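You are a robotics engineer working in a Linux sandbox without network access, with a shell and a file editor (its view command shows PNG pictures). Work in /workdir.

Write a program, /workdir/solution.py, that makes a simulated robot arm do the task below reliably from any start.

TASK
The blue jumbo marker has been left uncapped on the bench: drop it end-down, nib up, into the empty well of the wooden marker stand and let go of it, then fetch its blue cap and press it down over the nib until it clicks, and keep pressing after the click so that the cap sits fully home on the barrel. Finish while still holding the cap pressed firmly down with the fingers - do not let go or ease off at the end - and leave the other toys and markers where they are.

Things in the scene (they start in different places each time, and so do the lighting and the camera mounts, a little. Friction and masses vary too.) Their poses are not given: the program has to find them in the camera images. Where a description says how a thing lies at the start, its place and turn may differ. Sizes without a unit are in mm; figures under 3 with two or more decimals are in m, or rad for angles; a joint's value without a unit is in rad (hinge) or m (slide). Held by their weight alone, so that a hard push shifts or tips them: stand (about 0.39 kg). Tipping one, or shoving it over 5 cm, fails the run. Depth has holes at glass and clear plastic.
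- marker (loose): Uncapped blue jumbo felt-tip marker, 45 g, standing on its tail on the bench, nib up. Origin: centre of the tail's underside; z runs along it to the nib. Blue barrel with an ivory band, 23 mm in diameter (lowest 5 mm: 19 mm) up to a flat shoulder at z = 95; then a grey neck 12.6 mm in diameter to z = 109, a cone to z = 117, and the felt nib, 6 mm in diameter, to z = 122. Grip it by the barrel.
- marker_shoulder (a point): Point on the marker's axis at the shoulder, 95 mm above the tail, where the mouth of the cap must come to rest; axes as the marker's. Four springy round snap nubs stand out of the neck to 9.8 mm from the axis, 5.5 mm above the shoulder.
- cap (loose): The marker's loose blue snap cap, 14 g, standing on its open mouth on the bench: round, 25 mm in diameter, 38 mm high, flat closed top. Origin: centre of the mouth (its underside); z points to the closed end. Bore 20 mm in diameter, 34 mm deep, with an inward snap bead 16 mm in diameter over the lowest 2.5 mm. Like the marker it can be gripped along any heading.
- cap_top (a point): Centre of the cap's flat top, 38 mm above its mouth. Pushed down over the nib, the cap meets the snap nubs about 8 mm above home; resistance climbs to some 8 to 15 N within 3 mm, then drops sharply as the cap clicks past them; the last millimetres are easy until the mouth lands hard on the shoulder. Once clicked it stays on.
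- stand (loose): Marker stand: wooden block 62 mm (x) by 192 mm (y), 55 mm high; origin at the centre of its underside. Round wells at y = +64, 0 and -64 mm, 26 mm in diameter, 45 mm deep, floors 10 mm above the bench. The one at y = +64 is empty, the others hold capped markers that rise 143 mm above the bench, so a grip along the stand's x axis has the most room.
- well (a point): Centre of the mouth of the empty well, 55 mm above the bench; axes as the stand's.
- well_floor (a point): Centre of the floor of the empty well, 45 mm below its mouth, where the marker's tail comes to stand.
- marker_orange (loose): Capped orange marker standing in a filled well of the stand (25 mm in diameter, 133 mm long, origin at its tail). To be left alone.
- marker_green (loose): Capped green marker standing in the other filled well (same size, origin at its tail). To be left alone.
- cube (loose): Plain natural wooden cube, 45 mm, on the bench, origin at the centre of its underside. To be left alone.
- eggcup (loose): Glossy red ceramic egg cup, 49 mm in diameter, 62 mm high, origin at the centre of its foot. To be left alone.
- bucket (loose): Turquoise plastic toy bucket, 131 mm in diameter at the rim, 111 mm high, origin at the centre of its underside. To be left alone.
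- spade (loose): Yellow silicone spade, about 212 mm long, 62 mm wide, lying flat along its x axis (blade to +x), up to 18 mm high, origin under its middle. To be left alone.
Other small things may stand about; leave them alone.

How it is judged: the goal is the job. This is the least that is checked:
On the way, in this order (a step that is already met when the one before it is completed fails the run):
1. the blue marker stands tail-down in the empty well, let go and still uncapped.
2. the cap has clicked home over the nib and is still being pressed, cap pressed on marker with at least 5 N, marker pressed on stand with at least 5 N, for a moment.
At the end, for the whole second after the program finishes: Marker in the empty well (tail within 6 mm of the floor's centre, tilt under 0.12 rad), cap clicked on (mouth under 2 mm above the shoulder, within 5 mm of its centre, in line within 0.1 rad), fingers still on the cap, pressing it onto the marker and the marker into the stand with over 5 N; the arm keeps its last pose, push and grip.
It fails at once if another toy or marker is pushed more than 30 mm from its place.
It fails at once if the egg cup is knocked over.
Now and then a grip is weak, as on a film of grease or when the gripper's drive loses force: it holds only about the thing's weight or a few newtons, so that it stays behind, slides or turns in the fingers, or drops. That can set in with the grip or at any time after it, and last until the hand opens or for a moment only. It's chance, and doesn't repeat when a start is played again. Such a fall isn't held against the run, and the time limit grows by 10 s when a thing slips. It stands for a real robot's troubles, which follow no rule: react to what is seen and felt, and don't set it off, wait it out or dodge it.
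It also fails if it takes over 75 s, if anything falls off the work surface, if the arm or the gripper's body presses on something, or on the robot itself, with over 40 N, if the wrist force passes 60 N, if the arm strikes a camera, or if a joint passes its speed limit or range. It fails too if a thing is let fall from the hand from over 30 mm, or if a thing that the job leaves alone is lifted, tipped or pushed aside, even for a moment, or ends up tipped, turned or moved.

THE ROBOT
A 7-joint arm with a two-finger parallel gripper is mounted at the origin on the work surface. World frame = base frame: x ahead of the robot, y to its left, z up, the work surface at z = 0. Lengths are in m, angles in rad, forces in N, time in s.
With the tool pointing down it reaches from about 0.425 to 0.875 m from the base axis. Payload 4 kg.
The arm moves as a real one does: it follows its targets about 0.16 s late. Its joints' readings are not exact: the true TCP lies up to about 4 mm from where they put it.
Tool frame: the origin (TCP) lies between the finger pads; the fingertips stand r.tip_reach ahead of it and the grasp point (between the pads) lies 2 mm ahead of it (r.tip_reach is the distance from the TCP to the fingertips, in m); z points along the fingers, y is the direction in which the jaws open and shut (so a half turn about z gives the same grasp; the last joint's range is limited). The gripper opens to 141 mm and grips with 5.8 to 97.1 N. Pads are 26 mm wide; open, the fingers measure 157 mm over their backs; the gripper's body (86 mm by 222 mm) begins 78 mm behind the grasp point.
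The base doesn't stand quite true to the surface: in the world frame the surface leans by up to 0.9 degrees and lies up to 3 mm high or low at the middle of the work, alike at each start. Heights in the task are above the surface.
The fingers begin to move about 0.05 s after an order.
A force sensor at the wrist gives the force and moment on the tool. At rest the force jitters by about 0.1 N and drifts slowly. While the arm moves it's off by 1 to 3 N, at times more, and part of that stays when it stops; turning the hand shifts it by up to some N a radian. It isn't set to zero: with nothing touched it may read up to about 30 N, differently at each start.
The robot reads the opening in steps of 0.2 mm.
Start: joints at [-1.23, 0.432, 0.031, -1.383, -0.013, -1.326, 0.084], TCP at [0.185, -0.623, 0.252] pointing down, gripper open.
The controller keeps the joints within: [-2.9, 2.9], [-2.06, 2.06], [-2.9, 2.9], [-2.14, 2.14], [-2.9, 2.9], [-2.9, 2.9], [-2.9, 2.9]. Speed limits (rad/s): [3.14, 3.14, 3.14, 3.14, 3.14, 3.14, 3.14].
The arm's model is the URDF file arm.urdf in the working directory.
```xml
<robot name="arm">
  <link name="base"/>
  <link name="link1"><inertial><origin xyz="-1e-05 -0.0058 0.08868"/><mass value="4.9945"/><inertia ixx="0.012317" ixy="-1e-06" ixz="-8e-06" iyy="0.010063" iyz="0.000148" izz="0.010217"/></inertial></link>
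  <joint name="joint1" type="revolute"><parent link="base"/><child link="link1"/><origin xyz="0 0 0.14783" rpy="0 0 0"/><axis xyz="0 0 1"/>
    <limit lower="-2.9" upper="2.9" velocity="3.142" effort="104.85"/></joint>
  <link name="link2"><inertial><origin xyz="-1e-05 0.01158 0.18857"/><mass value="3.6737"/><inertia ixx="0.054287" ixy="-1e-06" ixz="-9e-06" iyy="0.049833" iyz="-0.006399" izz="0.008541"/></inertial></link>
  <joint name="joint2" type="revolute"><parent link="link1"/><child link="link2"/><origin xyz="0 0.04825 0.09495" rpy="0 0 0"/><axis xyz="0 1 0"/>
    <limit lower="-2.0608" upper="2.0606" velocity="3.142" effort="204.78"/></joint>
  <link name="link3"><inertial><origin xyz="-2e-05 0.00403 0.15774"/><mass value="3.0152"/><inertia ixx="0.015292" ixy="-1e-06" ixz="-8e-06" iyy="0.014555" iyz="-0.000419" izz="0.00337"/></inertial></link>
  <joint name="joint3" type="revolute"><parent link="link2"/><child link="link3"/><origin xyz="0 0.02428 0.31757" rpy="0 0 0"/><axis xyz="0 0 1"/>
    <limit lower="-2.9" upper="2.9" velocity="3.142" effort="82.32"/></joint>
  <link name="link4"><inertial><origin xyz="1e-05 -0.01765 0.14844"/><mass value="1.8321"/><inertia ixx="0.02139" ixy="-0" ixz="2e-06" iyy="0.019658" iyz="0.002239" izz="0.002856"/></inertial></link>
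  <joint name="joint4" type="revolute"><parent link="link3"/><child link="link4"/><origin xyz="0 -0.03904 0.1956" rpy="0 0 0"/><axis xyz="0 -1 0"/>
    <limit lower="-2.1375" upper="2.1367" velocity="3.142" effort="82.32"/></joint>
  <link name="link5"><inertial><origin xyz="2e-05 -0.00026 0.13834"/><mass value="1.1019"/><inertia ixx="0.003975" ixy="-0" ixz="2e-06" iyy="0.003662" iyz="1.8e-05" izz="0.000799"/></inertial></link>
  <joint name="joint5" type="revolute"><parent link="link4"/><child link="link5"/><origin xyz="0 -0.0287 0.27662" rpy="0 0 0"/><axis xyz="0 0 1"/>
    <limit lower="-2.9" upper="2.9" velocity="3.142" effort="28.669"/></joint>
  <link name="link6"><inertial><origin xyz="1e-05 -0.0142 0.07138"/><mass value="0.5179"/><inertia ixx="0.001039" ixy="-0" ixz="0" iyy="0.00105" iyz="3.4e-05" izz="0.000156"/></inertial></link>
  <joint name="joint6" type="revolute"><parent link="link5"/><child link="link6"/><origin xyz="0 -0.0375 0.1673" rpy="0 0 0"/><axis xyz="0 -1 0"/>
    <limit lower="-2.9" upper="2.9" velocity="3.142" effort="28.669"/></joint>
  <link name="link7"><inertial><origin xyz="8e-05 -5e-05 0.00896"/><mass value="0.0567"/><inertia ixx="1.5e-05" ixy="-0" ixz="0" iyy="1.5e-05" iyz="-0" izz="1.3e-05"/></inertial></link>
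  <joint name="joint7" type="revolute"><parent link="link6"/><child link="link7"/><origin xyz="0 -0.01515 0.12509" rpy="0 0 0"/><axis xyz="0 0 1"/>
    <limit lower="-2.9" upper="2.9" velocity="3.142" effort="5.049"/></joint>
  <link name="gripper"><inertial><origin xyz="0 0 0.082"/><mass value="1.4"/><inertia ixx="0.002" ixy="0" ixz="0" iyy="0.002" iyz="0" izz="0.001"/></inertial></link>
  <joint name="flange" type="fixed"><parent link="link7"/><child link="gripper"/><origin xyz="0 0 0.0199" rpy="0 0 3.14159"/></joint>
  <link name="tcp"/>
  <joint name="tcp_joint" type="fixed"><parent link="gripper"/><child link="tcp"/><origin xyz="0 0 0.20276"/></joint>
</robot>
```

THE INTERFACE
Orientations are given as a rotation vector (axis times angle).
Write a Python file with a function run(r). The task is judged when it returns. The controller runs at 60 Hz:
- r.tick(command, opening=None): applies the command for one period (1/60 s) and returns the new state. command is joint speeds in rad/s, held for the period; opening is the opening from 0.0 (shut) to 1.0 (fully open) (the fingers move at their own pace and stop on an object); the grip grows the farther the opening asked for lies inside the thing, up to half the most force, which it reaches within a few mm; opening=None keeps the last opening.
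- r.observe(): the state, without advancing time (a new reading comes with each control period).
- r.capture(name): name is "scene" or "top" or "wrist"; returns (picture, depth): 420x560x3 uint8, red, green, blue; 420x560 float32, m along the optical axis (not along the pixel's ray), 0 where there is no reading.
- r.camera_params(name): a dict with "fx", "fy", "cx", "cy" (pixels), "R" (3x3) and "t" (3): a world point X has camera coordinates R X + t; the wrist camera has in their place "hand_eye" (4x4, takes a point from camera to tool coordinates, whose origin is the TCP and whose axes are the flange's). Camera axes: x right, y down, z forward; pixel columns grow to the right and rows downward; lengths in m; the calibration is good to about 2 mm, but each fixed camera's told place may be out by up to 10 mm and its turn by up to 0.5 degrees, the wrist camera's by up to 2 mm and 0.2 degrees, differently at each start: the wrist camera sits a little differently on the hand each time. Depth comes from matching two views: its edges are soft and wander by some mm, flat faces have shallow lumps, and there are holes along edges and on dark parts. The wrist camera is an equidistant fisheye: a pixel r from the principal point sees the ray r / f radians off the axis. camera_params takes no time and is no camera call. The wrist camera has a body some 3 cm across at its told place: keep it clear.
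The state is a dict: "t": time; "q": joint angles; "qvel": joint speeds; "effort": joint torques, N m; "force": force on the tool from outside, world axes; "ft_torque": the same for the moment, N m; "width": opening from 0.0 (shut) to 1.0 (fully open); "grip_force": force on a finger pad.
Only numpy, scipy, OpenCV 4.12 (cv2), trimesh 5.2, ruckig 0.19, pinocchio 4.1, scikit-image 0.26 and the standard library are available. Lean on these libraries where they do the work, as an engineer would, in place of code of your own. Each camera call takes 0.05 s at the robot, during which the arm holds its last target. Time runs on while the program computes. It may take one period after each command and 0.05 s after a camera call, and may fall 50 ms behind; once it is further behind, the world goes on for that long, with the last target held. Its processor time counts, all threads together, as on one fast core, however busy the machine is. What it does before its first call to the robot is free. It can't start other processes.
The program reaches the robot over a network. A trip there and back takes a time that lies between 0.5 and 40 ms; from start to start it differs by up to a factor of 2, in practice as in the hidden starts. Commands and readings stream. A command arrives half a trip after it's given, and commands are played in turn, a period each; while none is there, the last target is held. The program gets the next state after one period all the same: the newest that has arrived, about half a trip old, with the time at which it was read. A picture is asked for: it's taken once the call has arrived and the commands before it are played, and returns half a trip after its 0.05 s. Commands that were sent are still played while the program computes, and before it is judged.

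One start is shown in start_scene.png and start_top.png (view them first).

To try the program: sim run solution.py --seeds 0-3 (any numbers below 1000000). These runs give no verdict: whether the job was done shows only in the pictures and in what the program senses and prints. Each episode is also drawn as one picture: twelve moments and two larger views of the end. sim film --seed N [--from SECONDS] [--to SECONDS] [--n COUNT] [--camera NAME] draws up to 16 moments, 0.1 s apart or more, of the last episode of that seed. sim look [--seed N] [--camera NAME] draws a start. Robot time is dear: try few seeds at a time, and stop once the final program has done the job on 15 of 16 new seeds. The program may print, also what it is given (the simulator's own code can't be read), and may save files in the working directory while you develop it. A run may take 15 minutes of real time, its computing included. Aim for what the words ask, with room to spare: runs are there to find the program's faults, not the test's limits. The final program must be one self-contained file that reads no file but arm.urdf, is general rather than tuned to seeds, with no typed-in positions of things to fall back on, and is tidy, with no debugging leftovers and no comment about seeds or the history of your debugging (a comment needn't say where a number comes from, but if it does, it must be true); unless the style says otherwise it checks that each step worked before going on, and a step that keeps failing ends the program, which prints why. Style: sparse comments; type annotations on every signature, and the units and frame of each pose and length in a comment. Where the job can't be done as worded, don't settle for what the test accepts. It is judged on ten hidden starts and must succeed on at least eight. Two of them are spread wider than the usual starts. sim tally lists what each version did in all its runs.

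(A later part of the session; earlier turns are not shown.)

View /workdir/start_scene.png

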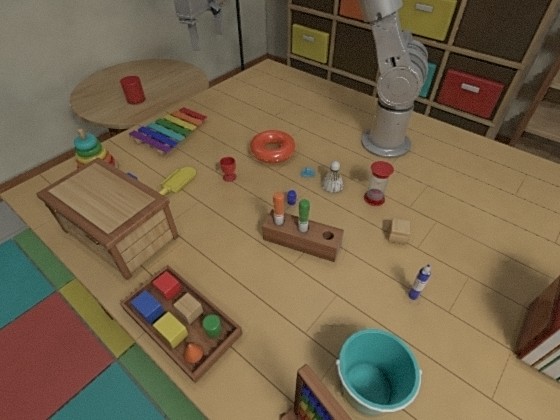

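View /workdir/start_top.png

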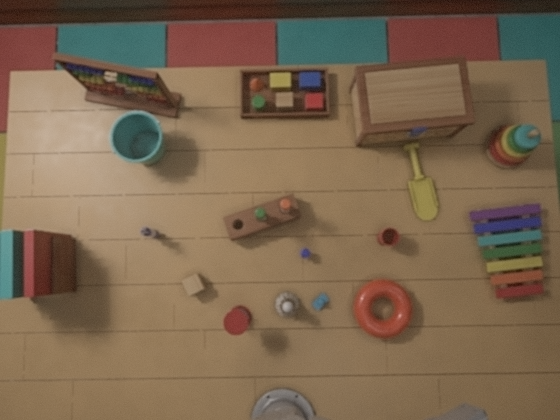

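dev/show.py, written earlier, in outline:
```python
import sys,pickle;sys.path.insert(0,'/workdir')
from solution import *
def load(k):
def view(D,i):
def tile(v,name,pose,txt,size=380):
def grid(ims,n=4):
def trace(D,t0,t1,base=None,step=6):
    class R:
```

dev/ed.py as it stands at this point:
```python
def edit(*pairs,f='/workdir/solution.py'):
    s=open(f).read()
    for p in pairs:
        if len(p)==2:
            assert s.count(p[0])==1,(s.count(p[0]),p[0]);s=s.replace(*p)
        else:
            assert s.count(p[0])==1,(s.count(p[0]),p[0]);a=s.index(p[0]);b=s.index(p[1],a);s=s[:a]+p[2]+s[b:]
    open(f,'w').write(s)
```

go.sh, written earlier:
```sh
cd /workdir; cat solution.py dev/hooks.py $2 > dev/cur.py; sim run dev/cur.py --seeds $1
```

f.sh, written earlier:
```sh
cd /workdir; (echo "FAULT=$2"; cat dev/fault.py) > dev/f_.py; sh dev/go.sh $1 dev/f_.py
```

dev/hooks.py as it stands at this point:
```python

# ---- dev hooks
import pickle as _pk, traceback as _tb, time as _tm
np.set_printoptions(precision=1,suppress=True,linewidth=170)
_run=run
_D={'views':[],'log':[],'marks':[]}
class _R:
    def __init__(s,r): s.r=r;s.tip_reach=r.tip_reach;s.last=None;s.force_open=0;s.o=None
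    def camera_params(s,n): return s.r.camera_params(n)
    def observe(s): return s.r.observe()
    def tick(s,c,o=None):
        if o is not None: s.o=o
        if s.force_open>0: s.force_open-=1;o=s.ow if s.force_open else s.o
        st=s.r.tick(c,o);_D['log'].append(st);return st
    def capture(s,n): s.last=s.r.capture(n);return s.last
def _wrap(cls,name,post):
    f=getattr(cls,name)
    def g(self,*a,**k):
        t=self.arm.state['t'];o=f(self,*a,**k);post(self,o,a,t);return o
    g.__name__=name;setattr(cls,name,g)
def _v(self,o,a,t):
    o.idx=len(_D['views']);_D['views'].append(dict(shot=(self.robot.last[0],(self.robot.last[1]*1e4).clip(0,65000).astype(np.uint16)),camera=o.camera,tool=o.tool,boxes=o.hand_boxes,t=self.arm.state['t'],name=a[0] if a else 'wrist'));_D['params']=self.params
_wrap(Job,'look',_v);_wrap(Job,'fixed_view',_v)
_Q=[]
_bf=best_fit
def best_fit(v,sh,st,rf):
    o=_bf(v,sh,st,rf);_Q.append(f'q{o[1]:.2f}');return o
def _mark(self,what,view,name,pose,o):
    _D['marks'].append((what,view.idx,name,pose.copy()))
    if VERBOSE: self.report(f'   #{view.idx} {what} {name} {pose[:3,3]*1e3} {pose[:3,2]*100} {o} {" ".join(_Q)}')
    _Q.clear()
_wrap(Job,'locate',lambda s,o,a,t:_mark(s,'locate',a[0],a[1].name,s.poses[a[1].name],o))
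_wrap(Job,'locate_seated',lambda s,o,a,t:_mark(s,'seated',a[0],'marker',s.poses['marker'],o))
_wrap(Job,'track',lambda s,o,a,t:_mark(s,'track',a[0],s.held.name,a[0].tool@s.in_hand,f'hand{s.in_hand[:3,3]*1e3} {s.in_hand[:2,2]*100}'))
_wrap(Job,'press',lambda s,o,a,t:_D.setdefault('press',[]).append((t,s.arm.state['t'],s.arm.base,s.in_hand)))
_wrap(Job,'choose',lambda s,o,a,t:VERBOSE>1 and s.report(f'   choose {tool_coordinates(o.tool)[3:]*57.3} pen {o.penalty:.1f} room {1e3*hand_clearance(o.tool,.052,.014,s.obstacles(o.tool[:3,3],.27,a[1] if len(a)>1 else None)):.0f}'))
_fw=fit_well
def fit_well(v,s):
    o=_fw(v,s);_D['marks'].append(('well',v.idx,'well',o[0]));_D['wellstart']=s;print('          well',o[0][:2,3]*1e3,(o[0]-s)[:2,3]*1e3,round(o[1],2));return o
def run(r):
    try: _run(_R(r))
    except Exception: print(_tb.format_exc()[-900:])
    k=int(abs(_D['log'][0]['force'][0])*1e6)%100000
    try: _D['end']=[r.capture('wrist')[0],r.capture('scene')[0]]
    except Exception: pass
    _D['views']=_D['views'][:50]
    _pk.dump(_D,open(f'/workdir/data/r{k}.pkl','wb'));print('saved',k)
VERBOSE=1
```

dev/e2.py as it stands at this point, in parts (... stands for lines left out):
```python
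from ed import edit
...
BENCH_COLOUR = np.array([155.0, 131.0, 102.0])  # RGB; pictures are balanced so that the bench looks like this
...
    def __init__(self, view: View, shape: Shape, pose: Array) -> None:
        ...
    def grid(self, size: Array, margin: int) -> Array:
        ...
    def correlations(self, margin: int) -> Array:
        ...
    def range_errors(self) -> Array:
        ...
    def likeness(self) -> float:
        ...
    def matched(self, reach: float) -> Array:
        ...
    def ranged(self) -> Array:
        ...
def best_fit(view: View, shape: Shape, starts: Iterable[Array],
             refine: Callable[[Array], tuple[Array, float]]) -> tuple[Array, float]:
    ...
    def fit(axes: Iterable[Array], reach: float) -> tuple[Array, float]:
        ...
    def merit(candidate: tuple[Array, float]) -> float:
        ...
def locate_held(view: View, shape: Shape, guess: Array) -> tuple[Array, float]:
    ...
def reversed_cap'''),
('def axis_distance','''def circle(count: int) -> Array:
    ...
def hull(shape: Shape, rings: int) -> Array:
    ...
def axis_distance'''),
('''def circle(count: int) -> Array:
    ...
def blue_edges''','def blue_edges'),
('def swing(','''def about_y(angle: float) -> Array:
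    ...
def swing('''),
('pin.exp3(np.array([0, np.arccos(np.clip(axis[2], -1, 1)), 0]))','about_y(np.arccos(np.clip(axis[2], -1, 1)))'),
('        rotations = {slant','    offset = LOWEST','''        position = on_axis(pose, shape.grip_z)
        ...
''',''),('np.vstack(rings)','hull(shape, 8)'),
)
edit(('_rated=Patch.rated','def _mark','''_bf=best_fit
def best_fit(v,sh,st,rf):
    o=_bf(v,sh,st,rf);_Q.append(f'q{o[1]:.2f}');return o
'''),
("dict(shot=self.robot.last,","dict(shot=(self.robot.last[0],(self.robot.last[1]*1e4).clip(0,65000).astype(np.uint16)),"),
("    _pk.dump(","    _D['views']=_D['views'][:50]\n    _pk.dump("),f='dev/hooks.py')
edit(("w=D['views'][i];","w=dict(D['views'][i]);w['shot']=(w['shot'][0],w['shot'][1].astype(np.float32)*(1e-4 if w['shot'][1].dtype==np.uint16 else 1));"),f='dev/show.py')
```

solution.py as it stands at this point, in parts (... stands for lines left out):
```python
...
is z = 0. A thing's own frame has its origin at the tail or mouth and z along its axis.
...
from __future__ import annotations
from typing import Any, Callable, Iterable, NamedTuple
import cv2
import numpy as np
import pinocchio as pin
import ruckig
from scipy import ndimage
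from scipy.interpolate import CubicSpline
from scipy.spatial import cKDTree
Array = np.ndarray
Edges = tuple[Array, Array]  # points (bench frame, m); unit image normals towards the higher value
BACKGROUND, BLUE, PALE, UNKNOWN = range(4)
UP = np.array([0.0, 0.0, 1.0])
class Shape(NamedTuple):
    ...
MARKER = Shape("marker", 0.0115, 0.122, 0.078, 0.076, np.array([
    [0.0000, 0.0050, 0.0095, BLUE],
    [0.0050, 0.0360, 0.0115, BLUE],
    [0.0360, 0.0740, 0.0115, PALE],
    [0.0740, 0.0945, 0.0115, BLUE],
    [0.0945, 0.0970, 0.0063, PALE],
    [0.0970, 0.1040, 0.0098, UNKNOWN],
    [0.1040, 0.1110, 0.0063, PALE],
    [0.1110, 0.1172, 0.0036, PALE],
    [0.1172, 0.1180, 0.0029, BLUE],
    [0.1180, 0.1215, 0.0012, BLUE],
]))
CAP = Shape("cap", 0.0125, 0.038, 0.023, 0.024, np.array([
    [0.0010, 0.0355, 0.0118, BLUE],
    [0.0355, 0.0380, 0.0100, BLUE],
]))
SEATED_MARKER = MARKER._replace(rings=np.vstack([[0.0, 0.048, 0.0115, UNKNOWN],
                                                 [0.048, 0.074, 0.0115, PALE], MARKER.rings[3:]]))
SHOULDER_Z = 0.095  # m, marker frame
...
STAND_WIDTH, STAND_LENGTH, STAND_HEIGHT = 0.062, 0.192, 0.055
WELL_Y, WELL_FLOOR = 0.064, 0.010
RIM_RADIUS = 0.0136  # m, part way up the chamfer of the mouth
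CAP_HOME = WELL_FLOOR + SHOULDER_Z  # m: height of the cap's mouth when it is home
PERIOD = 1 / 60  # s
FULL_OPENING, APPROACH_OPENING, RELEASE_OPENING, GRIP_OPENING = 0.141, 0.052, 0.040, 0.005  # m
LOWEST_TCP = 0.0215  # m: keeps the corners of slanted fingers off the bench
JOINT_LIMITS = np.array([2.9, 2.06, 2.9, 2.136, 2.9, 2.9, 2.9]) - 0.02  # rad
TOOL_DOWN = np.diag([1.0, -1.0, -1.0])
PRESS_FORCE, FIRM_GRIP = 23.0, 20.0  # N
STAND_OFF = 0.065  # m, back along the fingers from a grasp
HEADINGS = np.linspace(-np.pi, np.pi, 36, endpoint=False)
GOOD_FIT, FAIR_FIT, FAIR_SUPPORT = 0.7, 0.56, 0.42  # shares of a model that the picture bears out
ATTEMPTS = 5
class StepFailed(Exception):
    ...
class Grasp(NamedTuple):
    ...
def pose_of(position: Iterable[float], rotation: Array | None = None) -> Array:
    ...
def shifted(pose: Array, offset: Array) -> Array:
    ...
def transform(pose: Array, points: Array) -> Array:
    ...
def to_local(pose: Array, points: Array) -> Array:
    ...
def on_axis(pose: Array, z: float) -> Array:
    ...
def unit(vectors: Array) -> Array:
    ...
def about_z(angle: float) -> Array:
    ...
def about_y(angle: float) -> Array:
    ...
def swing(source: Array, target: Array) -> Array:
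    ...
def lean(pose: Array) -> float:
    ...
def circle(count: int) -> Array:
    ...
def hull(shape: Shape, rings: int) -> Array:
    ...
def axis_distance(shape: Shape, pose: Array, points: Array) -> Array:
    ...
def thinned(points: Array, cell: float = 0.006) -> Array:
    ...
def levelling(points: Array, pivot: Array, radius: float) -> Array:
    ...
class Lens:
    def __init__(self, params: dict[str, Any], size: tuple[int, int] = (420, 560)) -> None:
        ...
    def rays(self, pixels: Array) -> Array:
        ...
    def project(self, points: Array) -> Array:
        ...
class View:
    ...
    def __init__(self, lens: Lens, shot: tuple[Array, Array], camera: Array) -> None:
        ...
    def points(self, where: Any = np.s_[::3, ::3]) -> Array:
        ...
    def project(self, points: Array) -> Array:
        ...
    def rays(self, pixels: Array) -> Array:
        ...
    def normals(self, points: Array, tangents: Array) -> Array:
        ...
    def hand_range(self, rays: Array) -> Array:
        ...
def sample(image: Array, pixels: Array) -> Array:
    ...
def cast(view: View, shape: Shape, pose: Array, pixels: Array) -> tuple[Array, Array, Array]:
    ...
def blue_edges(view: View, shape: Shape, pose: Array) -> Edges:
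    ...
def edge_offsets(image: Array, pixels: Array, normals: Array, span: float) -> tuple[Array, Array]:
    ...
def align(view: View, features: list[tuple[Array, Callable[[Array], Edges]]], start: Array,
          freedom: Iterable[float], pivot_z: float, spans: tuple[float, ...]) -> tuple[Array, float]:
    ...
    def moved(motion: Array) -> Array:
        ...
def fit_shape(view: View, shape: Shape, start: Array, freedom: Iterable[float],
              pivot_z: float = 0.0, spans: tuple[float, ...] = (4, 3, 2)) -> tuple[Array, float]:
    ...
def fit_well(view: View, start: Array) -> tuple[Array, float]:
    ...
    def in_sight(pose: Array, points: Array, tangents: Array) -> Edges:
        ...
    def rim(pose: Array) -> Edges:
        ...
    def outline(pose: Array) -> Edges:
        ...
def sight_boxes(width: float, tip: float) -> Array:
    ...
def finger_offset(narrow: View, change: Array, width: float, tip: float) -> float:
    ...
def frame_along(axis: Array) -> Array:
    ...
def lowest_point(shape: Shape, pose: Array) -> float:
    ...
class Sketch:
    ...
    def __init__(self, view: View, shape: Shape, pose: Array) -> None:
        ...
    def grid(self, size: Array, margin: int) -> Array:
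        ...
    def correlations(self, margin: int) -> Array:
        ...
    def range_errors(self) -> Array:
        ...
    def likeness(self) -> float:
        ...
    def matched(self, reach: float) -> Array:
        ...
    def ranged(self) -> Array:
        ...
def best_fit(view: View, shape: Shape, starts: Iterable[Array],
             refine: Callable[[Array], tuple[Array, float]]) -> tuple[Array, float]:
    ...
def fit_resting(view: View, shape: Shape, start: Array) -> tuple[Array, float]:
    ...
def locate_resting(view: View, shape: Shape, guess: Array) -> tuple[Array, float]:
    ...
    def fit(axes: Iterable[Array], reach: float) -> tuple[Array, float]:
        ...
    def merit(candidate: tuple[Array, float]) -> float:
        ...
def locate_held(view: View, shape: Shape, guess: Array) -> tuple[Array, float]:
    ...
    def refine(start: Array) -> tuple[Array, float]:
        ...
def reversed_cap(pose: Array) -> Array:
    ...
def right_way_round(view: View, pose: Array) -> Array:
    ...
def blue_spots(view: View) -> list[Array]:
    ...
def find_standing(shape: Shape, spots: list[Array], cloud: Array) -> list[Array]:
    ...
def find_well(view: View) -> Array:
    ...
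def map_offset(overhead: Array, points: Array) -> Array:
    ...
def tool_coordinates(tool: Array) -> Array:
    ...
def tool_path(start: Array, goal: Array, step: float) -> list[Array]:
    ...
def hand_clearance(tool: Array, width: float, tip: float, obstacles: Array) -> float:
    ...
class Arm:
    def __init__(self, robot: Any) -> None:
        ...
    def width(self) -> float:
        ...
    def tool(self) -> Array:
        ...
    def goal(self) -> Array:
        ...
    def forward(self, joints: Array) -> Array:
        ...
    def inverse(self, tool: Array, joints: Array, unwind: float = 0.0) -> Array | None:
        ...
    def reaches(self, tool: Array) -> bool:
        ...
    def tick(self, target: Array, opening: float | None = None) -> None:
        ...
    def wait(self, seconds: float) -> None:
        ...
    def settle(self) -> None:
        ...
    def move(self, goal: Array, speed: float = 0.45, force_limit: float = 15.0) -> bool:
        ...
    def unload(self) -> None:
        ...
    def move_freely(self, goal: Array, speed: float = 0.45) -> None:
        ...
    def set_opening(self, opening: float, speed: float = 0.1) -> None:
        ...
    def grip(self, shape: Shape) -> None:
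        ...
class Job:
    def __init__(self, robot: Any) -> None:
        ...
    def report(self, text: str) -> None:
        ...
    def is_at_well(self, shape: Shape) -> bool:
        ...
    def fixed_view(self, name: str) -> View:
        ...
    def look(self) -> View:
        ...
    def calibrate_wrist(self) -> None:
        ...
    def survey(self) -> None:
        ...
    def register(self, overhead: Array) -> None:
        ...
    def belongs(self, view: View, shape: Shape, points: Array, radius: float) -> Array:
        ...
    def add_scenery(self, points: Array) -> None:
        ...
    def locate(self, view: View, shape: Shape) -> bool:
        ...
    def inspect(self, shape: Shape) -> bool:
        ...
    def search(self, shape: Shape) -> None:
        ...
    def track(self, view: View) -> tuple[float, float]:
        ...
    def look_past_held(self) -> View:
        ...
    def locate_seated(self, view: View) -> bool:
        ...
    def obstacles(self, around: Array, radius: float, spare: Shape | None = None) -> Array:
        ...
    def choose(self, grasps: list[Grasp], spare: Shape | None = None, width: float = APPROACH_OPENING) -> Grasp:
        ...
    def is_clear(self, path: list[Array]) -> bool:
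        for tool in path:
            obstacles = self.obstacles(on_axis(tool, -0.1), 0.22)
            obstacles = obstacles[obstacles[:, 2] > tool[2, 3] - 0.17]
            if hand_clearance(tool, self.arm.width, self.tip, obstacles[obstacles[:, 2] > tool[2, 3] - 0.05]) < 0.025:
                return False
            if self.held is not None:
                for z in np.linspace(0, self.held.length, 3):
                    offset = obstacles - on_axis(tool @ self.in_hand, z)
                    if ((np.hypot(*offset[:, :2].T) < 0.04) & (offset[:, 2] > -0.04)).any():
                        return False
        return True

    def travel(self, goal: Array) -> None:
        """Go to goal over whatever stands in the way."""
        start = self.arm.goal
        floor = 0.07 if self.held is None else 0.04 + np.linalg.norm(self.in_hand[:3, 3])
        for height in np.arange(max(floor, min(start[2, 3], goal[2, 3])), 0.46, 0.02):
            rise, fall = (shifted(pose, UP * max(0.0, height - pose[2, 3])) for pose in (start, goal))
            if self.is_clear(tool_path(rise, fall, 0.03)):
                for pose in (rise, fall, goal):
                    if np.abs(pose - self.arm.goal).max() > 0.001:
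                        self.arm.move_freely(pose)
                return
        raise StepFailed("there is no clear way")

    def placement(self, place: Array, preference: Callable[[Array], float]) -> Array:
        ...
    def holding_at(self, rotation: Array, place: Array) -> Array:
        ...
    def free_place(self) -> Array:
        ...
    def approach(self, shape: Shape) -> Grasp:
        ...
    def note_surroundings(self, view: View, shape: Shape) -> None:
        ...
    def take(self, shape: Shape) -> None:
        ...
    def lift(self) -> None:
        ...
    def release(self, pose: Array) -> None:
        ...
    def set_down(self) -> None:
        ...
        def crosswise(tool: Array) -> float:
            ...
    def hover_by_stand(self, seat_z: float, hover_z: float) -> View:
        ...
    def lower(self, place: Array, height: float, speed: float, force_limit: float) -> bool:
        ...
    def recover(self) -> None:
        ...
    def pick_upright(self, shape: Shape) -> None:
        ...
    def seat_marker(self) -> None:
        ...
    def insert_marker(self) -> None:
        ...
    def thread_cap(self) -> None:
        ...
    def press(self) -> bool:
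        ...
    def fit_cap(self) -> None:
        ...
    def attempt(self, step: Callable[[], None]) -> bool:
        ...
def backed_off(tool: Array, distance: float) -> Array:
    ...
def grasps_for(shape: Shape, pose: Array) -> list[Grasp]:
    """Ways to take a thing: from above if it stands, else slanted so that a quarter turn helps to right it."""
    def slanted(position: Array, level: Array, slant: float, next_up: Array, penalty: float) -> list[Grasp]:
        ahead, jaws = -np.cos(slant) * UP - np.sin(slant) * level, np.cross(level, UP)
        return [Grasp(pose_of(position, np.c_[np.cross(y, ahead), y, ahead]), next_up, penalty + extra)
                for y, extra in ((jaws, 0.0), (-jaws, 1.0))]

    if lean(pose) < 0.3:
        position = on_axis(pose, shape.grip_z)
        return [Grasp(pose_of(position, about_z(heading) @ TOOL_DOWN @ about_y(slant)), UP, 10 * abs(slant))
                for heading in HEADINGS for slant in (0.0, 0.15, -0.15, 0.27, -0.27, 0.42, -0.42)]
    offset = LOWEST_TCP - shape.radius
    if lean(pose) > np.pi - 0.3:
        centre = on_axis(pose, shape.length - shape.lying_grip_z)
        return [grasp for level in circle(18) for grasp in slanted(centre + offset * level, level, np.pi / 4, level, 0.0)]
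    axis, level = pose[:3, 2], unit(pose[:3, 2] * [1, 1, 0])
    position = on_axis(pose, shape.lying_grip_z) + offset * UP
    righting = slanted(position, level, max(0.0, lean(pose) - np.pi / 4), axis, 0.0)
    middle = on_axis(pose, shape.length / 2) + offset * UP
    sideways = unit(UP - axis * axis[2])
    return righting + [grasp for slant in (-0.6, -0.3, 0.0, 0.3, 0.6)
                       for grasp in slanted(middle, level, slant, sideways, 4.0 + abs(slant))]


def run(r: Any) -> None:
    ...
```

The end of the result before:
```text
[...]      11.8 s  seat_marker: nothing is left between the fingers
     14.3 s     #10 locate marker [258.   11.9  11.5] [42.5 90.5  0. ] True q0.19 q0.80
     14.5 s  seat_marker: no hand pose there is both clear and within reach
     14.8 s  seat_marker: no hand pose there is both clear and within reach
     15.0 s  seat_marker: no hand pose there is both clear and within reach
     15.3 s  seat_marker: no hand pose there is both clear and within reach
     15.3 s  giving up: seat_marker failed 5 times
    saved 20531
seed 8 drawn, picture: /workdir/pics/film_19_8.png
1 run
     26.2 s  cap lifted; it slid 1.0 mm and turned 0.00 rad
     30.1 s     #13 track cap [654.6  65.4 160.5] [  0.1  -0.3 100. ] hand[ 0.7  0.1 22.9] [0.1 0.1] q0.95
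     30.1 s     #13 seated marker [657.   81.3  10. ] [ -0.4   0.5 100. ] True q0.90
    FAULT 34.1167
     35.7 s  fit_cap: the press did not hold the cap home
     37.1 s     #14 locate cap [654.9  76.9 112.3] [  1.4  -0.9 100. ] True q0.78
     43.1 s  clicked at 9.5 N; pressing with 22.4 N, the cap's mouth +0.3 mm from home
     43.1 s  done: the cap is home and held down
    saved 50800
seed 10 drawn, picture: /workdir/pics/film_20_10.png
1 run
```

```bash
cd /workdir; sim film --seed 8 --from 10.5 --to 13.5 --n 12; cat > dev/t5.py <<'E'
from show import *
D=load(50800);t0,t1,b,h=D['press'][1];trace(D,37.2,t1,b,12)
ims=[tile(view(D,i),n,p,f'{i} {w}') for w,i,n,p in D['marks'] if i>=13]+[cv2.resize(D['end'][0][200:300,190:290,::-1],(380,380))];grid(ims)
E
python dev/t5.py
```

View /workdir/m.png

```text
picture: /workdir/pics/part_0_8.png
37.21 [657.21  81.12 197.94] [0. 0. 0.] 52.0 0.0
37.41 [659.36  81.52 195.5 ] [0.33 0.58 1.33] 52.0 0.0
37.61 [657.6   81.27 179.91] [ 0.01  0.31 -0.82] 52.0 0.0
37.81 [656.3   79.82 163.41] [-0.97  0.27 -0.93] 52.0 0.0
38.01 [655.49  78.26 147.56] [ 0.2   0.58 -1.86] 52.0 0.0
38.21 [655.29  77.53 140.59] [-0.16  0.04 -0.49] 52.0 0.0
38.41 [655.33  76.97 137.1 ] [ 0.05  0.12 -0.4 ] 52.0 0.0
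38.61 [655.28  76.62 135.41] [-0.16  0.16 -0.6 ] 40.7 0.0
38.81 [655.31  76.56 135.28] [-0.11  0.04 -0.71] 33.2 0.0
39.01 [655.3   76.5  135.25] [-0.14  0.08 -0.56] 28.6 0.0
39.21 [655.28  76.52 135.22] [ 0.01  0.12 -0.61] 24.5 48.5
39.41 [655.27  76.51 135.22] [-0.07  0.14 -0.55] 24.5 48.5
39.61 [655.28  76.5  135.23] [-0.03  0.18 -0.47] 24.5 48.5
39.81 [655.96  76.49 134.77] [0.01 0.02 1.13] 24.5 48.5
40.01 [656.1   78.56 134.18] [-0.08 -0.09  5.61] 24.5 48.5
40.21 [657.11  80.49 133.56] [-0.16 -0.75  8.58] 24.5 48.5
40.41 [656.56  81.56 130.31] [ 0.1  -0.02 -0.81] 24.5 48.5
40.61 [656.66  80.81 128.88] [ 0.04 -0.04  1.75] 24.5 48.5
40.81 [658.21  79.28 128.7 ] [-1.21 -0.08  6.89] 24.5 48.5
41.01 [658.74  79.14 128.56] [-1.26 -0.6  10.88] 24.5 48.5
41.21 [658.78  79.69 128.5 ] [-1.61 -0.94 14.72] 24.5 48.5
41.41 [658.85  79.09 128.37] [-1.74 -1.1  16.89] 24.5 48.5
41.61 [658.66  79.35 128.33] [-1.61 -1.35 18.64] 24.5 48.5
41.81 [658.49  79.86 128.26] [-1.67 -1.45 20.25] 24.5 48.5
42.01 [658.31  79.45 128.27] [-1.48 -1.34 19.84] 24.5 48.5
42.21 [658.18  79.66 128.27] [-1.45 -1.38 20.25] 24.5 48.5
42.41 [657.95  78.72 128.17] [-1.48 -1.41 21.45] 24.5 48.5
42.61 [657.85  78.85 128.15] [-1.07 -1.21 21.82] 24.5 48.5
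42.81 [657.85  78.82 128.15] [-1.29 -1.06 21.84] 24.5 48.5
43.01 [657.87  78.86 128.17] [-1.28 -1.33 21.91] 24.5 48.5
```

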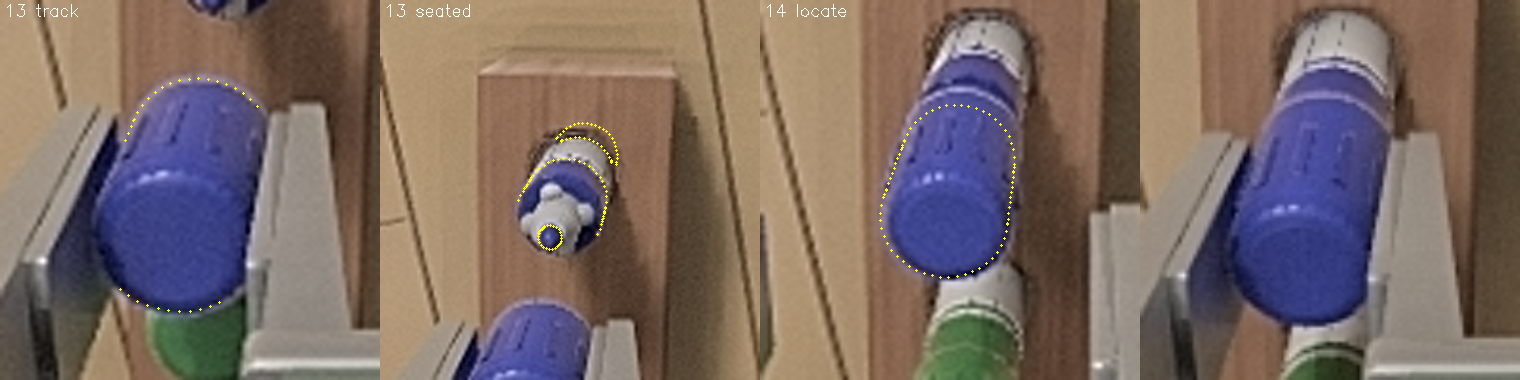

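```bash
cd /workdir; cat > dev/e6.py <<'E'
from ed import edit
edit(
('    middle = on_axis(pose, shape.length / 2) + offset','\n\ndef run','''    sideways = unit(UP - axis * axis[2])
    moving = [slanted(on_axis(pose, z) + offset * UP, level, slant, sideways, 4.0 + abs(slant) + rank)
              for rank, z in enumerate((0.055, 0.08, 0.025) if shape is MARKER else (0.019,))
              for slant in np.linspace(-0.9, 0.9, 7)]
    return sum(moving, righting)
'''),
('''                        self.arm.move_freely(pose)
''','''                        self.arm.move_freely(pose, 0.45 if self.held is None else 0.25)
'''),
('''        for tool in path:
            obstacles =''','''        joints = self.arm.target
        for tool in path:
            joints = self.arm.inverse(tool, joints)
            if joints is None:
                return False
            obstacles ='''),
)
E
python dev/e6.py; rm data/r*.pkl; sh dev/f.sh 11,12 "('marker','lift',1.6,20,32)"; sh dev/f.sh 13,14 "('cap','lift',2.2,20,32)" | grep -v marker
```

```text
seed 11: stopped at 75.00 s: out of time (75.0 s, 3.48 s of it while the program computed)
  peaks (forces smoothed over 0.04 s; joint_speed as a share of its limit): {'wrist_N': 6.0, 'joint_speed': 0.57}
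  printed:
      1.2 s  wrist camera corrected by +0.6 mm
              well [696.5  11.3] [ 3.1 -1.6] 0.93
      5.7 s     #5 locate marker [438.3 168.9   0. ] [  0.   0. 100.] True q0.14 q0.95 q0.84
      8.7 s  seat_marker: poor grip: 22.5 mm wide, 18 N
     10.8 s     #6 locate marker [438.5 168.2   0. ] [  0.   0. 100.] True q0.83
     14.5 s     #7 track marker [438.3 168.6  11.1] [  0.    0.2 100. ] hand[ 0.   0.  78.4] [ 0.1 -0.1] q0.84
     14.5 s  marker lifted; it slid 0.8 mm and turned 0.00 rad
    FAULT 16.0833
     16.7 s  seat_marker: nothing is left between the fingers
     20.0 s     #11 locate marker [617.9 126.7  11.5] [ 95.5 -29.6   0. ] True q0.32 q0.80
     22.1 s     #12 locate marker [616.  129.6  11.5] [ 95.5 -29.6   0. ] True q0.73
     25.5 s     #13 track marker [615.5 129.4  23.5] [ 95.6 -29.4  -0.8] hand[-55.3   0.5   9.6] [100.   -0.1] q0.71
     25.5 s  marker lifted; it slid 0.6 mm and turned 0.01 rad
     28.2 s     #14 track marker [635.9 232.5  42.1] [ 35.6 -93.   -9.3] hand[-55.6   0.9   9.3] [99.5 -1.6] q0.70 q0.78
     33.0 s     #15 locate marker [636.3 228.1  11.5] [ 33.4 -94.3   0. ] True q0.70
     36.5 s     #16 track marker [635.2 227.9  20.9] [ 35.  -93.6   4.2] hand[-55.6   1.1  12.4] [99.9 -1.8] q0.67 q0.73
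     36.5 s  marker lifted; it slid 0.1 mm and turned 0.05 rad
     39.0 s     #17 track marker [645.7 234.3  40.3] [ 19.1 -98.1   2.8] hand[-55.1   0.9  14. ] [99.7 -1.8] q0.65 q0.72
     43.5 s     #18 locate marker [645.  239.   11.5] [ 16.6 -98.6   0. ] True q0.69 q0.69 q0.55
     46.6 s  seat_marker: poor grip: 23.0 mm wide, 6 N
     49.4 s     #19 locate marker [644.7 235.7  11.5] [ 15.8 -98.7   0. ] True q0.67 q0.67 q0.64
     53.2 s     #20 track marker [643.7 237.   17.2] [ 17.2 -98.4   3.9] hand[-56.3   0.7  15.9] [99.9 -1.4] q0.62 q0.71
     53.2 s  marker lifted; it slid 4.1 mm and turned 0.04 rad
     55.9 s     #21 track marker [645.8 234.9  41.6] [ 18.8 -98.2  -0. ] hand[-56.3   0.6  15.9] [99.9 -1.4] q0.71
     60.2 s     #22 locate marker [644.5 236.   11.5] [ 17.1 -98.5   0. ] True q0.70
     63.7 s     #23 track marker [642.9 236.4  22.9] [ 19.4 -98.1   0.7] hand[-55.6   1.5  10.5] [100.   -2.4] q0.65 q0.72
     63.7 s  marker lifted; it slid 0.5 mm and turned 0.02 rad
     66.2 s     #24 track marker [644.8 235.   43.4] [ 20.4 -97.3 -11. ] hand[-55.9   1.7   8.8] [99.4 -3.2] q0.63 q0.74
     70.5 s     #25 locate marker [646.  230.9  11.5] [ 16.8 -98.6   0. ] True q0.68 q0.68 q0.63
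     74.4 s     #26 track marker [644.5 230.3  20.4] [ 19.1 -98.    5. ] hand[-56.4   1.4  12.8] [99.8 -2.5] q0.62 q0.68
     74.4 s  marker lifted; it slid 0.4 mm and turned 0.06 rad
seed 12: ran (22.02 s, 0.66 s of it while the program computed)
  peaks (forces smoothed over 0.04 s; joint_speed as a share of its limit): {'wrist_N': 12.34, 'joint_speed': 0.58}
  printed:
      1.2 s  wrist camera corrected by +1.9 mm
              well [631.5 101.6] [-0.4 -0.6] 0.8
      5.7 s     #5 locate marker [427.2 146.2   0. ] [  0.   0. 100.] True q0.86 q0.92 q0.90
      9.4 s     #6 track marker [427.1 145.6  10.8] [  0.7  -1.2 100. ] hand[12.  -0.7 78.1] [-14.8   1.5] q0.83
      9.4 s  marker lifted; it slid 1.9 mm and turned 0.01 rad
    FAULT 11.0
     11.6 s  seat_marker: nothing is left between the fingers
     13.2 s     #7 seated marker [636.1 109.8  10. ] [  0.   0. 100.] False q0.25
     16.2 s     #11 locate marker [624.3 120.3  74.7] [ 21.6 -96.2 -16.6] True q0.26 q0.82
     16.2 s  seat_marker: the marker does not stand in the well
     19.5 s     #12 locate marker [621.8 122.1  64.9] [ 24.8 -96.8  -3.2] True q0.80
     19.5 s  seat_marker: no hand pose there is both clear and within reach
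     20.2 s  seat_marker: no hand pose there is both clear and within reach
     20.6 s  seat_marker: no hand pose there is both clear and within reach
     20.6 s  giving up: seat_marker failed 5 times
    saved 28853
seed 11 drawn, picture: /workdir/pics/film_22_11.png
seed 12 drawn, picture: /workdir/pics/film_22_12.png
2 run
seed 13: stopped at 75.00 s: out of time (75.0 s, 5.68 s of it while the program computed)
  peaks (forces smoothed over 0.04 s; joint_speed as a share of its limit): {'wrist_N': 4.02, 'joint_speed': 0.29}
  printed:
      1.2 s  wrist camera corrected by -0.1 mm
              well [702.9  75.9] [-3.1  2.2] 0.93
              well [704.7  76.9] [1.9 1. ] 0.95
     28.7 s     #12 locate cap [480.6 272.4   0. ] [  0.   0. 100.] True q0.97
     32.1 s     #13 track cap [480.6 272.4  12.1] [  0.1   0.2 100. ] hand[ 0.1 -0.  22.6] [ 0.2 -0. ] q0.97
     32.1 s  cap lifted; it slid 0.2 mm and turned 0.00 rad
    FAULT 34.283300000000004
     34.9 s  fit_cap: nothing is left between the fingers
     36.5 s     #14 locate cap [700.6  77.1  59.6] [ -0.    0.3 100. ] True q0.59 q0.59 q0.00
     38.5 s     #15 locate cap [703.1  77.5  67.2] [ -0.    0.8 100. ] True q0.61 q0.61 q0.13
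     40.6 s     #16 locate cap [702.7  77.3  66.3] [ -0.1   1.1 100. ] True q0.62 q0.61 q0.44
     44.9 s  fit_cap: the press did not hold the cap home
     47.2 s     #17 locate cap [701.5  77.3  58.9] [ -0.    0.5 100. ] True q0.59 q0.59 q0.00
     49.0 s     #18 locate cap [703.3  77.5  68.3] [ -0.1   0.5 100. ] True q0.60 q0.60 q0.44
     51.2 s     #19 locate cap [702.7  77.5  66.1] [ -0.    0.4 100. ] True q0.63 q0.63 q0.45
     55.6 s  fit_cap: the press did not hold the cap home
     57.9 s     #20 locate cap [701.6  77.1  59.5] [ -0.    0.4 100. ] True q0.60 q0.60 q0.00
     59.6 s     #21 locate cap [703.2  77.2  67.7] [ -0.    0.7 100. ] True q0.60 q0.60 q0.43
     61.9 s     #22 locate cap [702.9  77.1  66.7] [ -0.1   1.  100. ] True q0.64 q0.64 q0.44
     66.2 s  fit_cap: the press did not hold the cap home
     68.5 s     #23 locate cap [701.7  76.7  60.1] [ -0.    0.4 100. ] True q0.61 q0.61 q0.00
     70.2 s     #24 locate cap [703.2  76.7  67.6] [ -0.    0.4 100. ] True q0.60 q0.61 q0.44
     72.4 s     #25 locate cap [702.9  76.8  66.9] [ -0.1   0.8 100. ] True q0.63 q0.63 q0.44
seed 14: stopped at 75.00 s: out of time (75.0 s, 7.18 s of it while the program computed)
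  peaks (forces smoothed over 0.04 s; joint_speed as a share of its limit): {'wrist_N': 4.05, 'joint_speed': 0.27}
  printed:
      1.2 s  wrist camera corrected by +0.6 mm
              well [579.2  32.4] [ 5.4 -4.2] 0.76
seed 13 drawn, picture: /workdir/pics/film_24_13.png
seed 14 drawn, picture: /workdir/pics/film_24_14.png
2 run
```

View /workdir/pics/film_24_14.png

View /workdir/pics/film_22_11.png

View /workdir/pics/film_22_12.png

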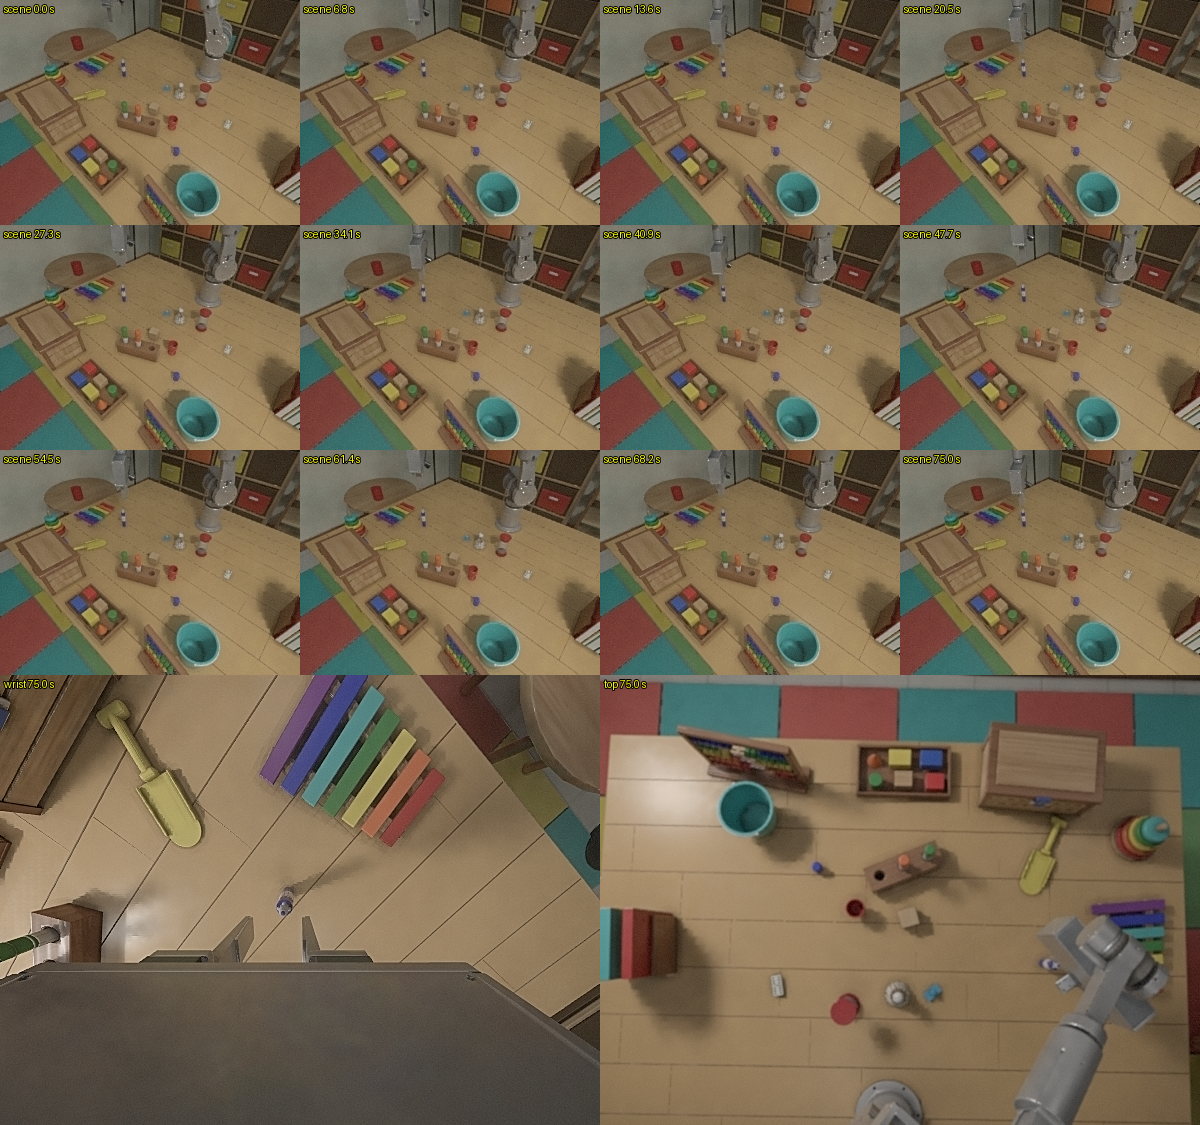

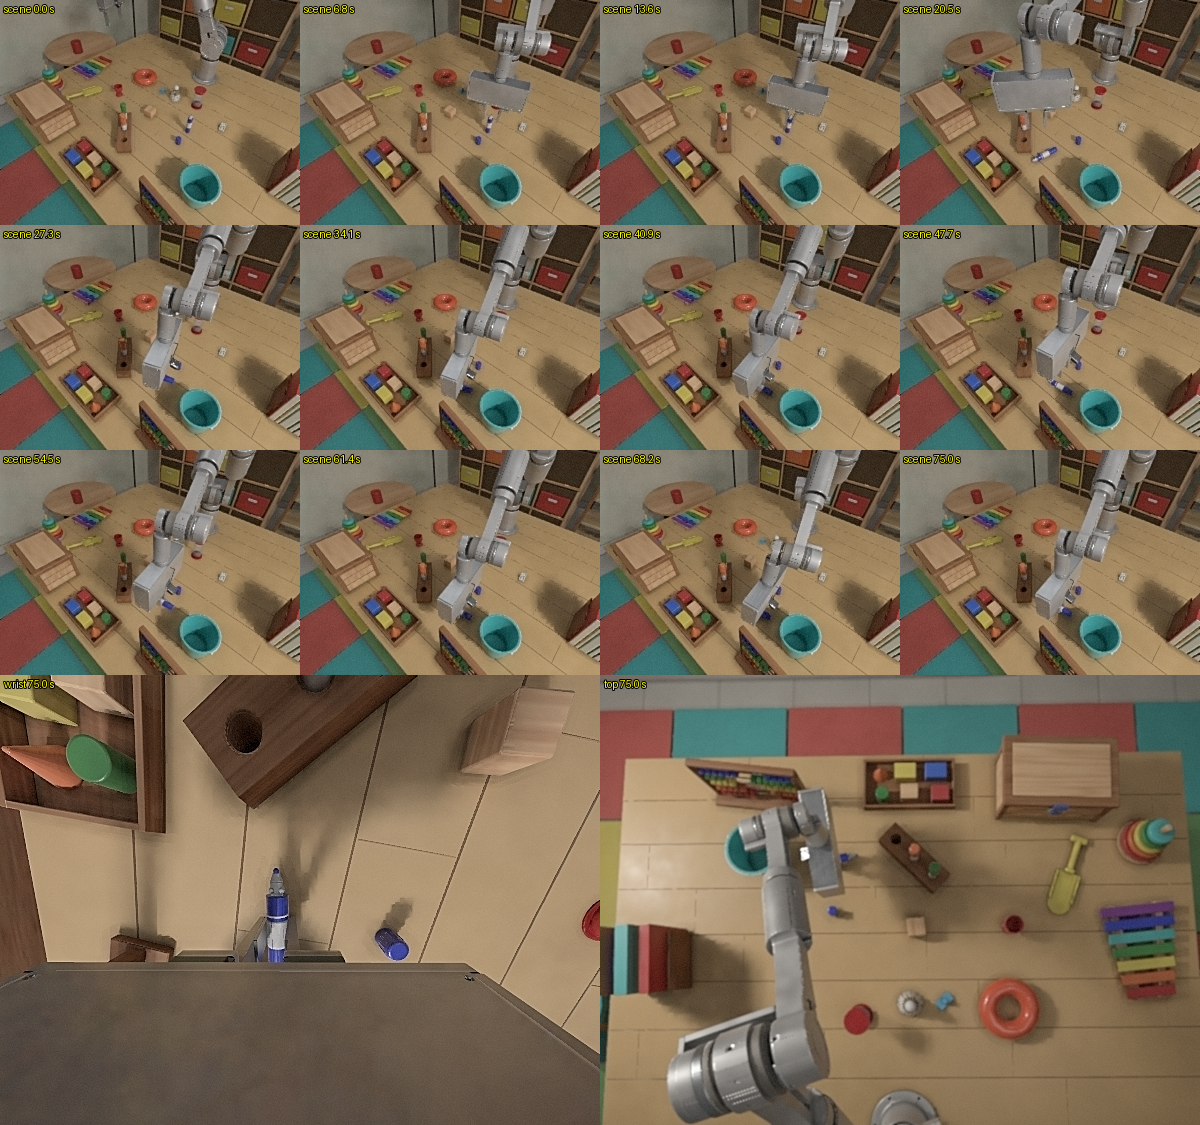

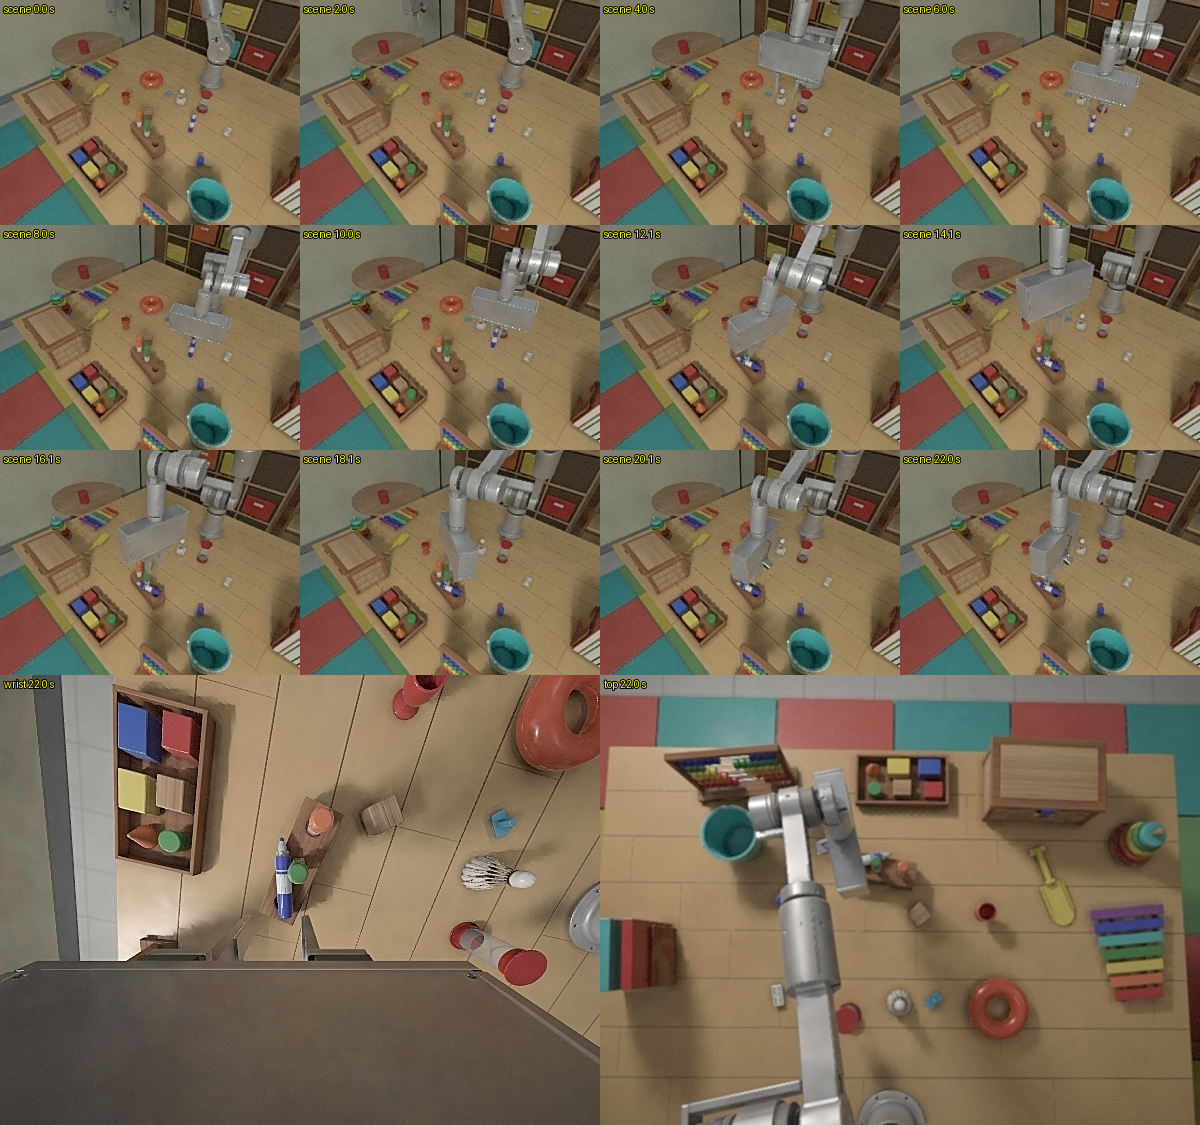

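```bash
cd /workdir; python - <<'E'
import sys;sys.path.insert(0,'dev')
from ed import edit
edit(("        if o is not None: s.o=o\n","        if o is not None: s.o=o\n        if _D['log'] and _D['log'][-1]['t']>TMAX: raise TimeoutError\n"),("VERBOSE=1","VERBOSE=1\nTMAX=72"),("[-900:]","[-300:]"),f='dev/hooks.py')
E
printf 'TMAX=13\nVERBOSE=2\n' > dev/x.py; sh dev/go.sh 14 dev/x.py | tee o.txt; python dev/show.py $(awk '/saved/{print $2}' o.txt)
```

View /workdir/m.png

```text
seed 14: ran (14.44 s, 1.47 s of it while the program computed)
  peaks (forces smoothed over 0.04 s; joint_speed as a share of its limit): {'wrist_N': 4.05, 'joint_speed': 0.27}
  printed:
      1.2 s  wrist camera corrected by +0.6 mm
              well [579.2  32.4] [ 0.4 -2.5] 0.73
      3.9 s     choose [-4.3  0.  -0. ] pen 0.0 room 128
      5.6 s     #5 locate marker [ 370.3 -379.7    0. ] [  0.   0. 100.] False q0.91 q0.94 q0.00 q0.00 q0.00
      7.5 s     choose [-5.8  0.  -0. ] pen 0.0 room 52
      9.1 s     #9 locate marker [ 379.5 -371.8   22.2] [  0.   0. 100.] False q0.00 q0.00 q0.00
     10.8 s     choose [-6.7  0.  -0. ] pen 0.0 room 112
     12.4 s     #13 locate marker [ 371.7 -377.     0. ] [  0.   0. 100.] True q0.69 q0.69 q0.00
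     12.4 s     choose [-4.6  0.  -0. ] pen 0.0 room 130
    ening / FULL_OPENING)
                                     ^^^^^^^^^^^^^^^^^^^^^^^^^^^^^^^^^^^^^^^^^^^^^^^^^^^^
      File "/workdir/dev/cur.py", line 1256, in tick
        if _D['log'] and _D['log'][-1]['t']>TMAX: raise TimeoutError
                                                  ^^^^^^^^^^^^^^^^^^
    TimeoutError
    
    saved 20308
seed 14 drawn, picture: /workdir/pics/film_25_14.png
1 run
```

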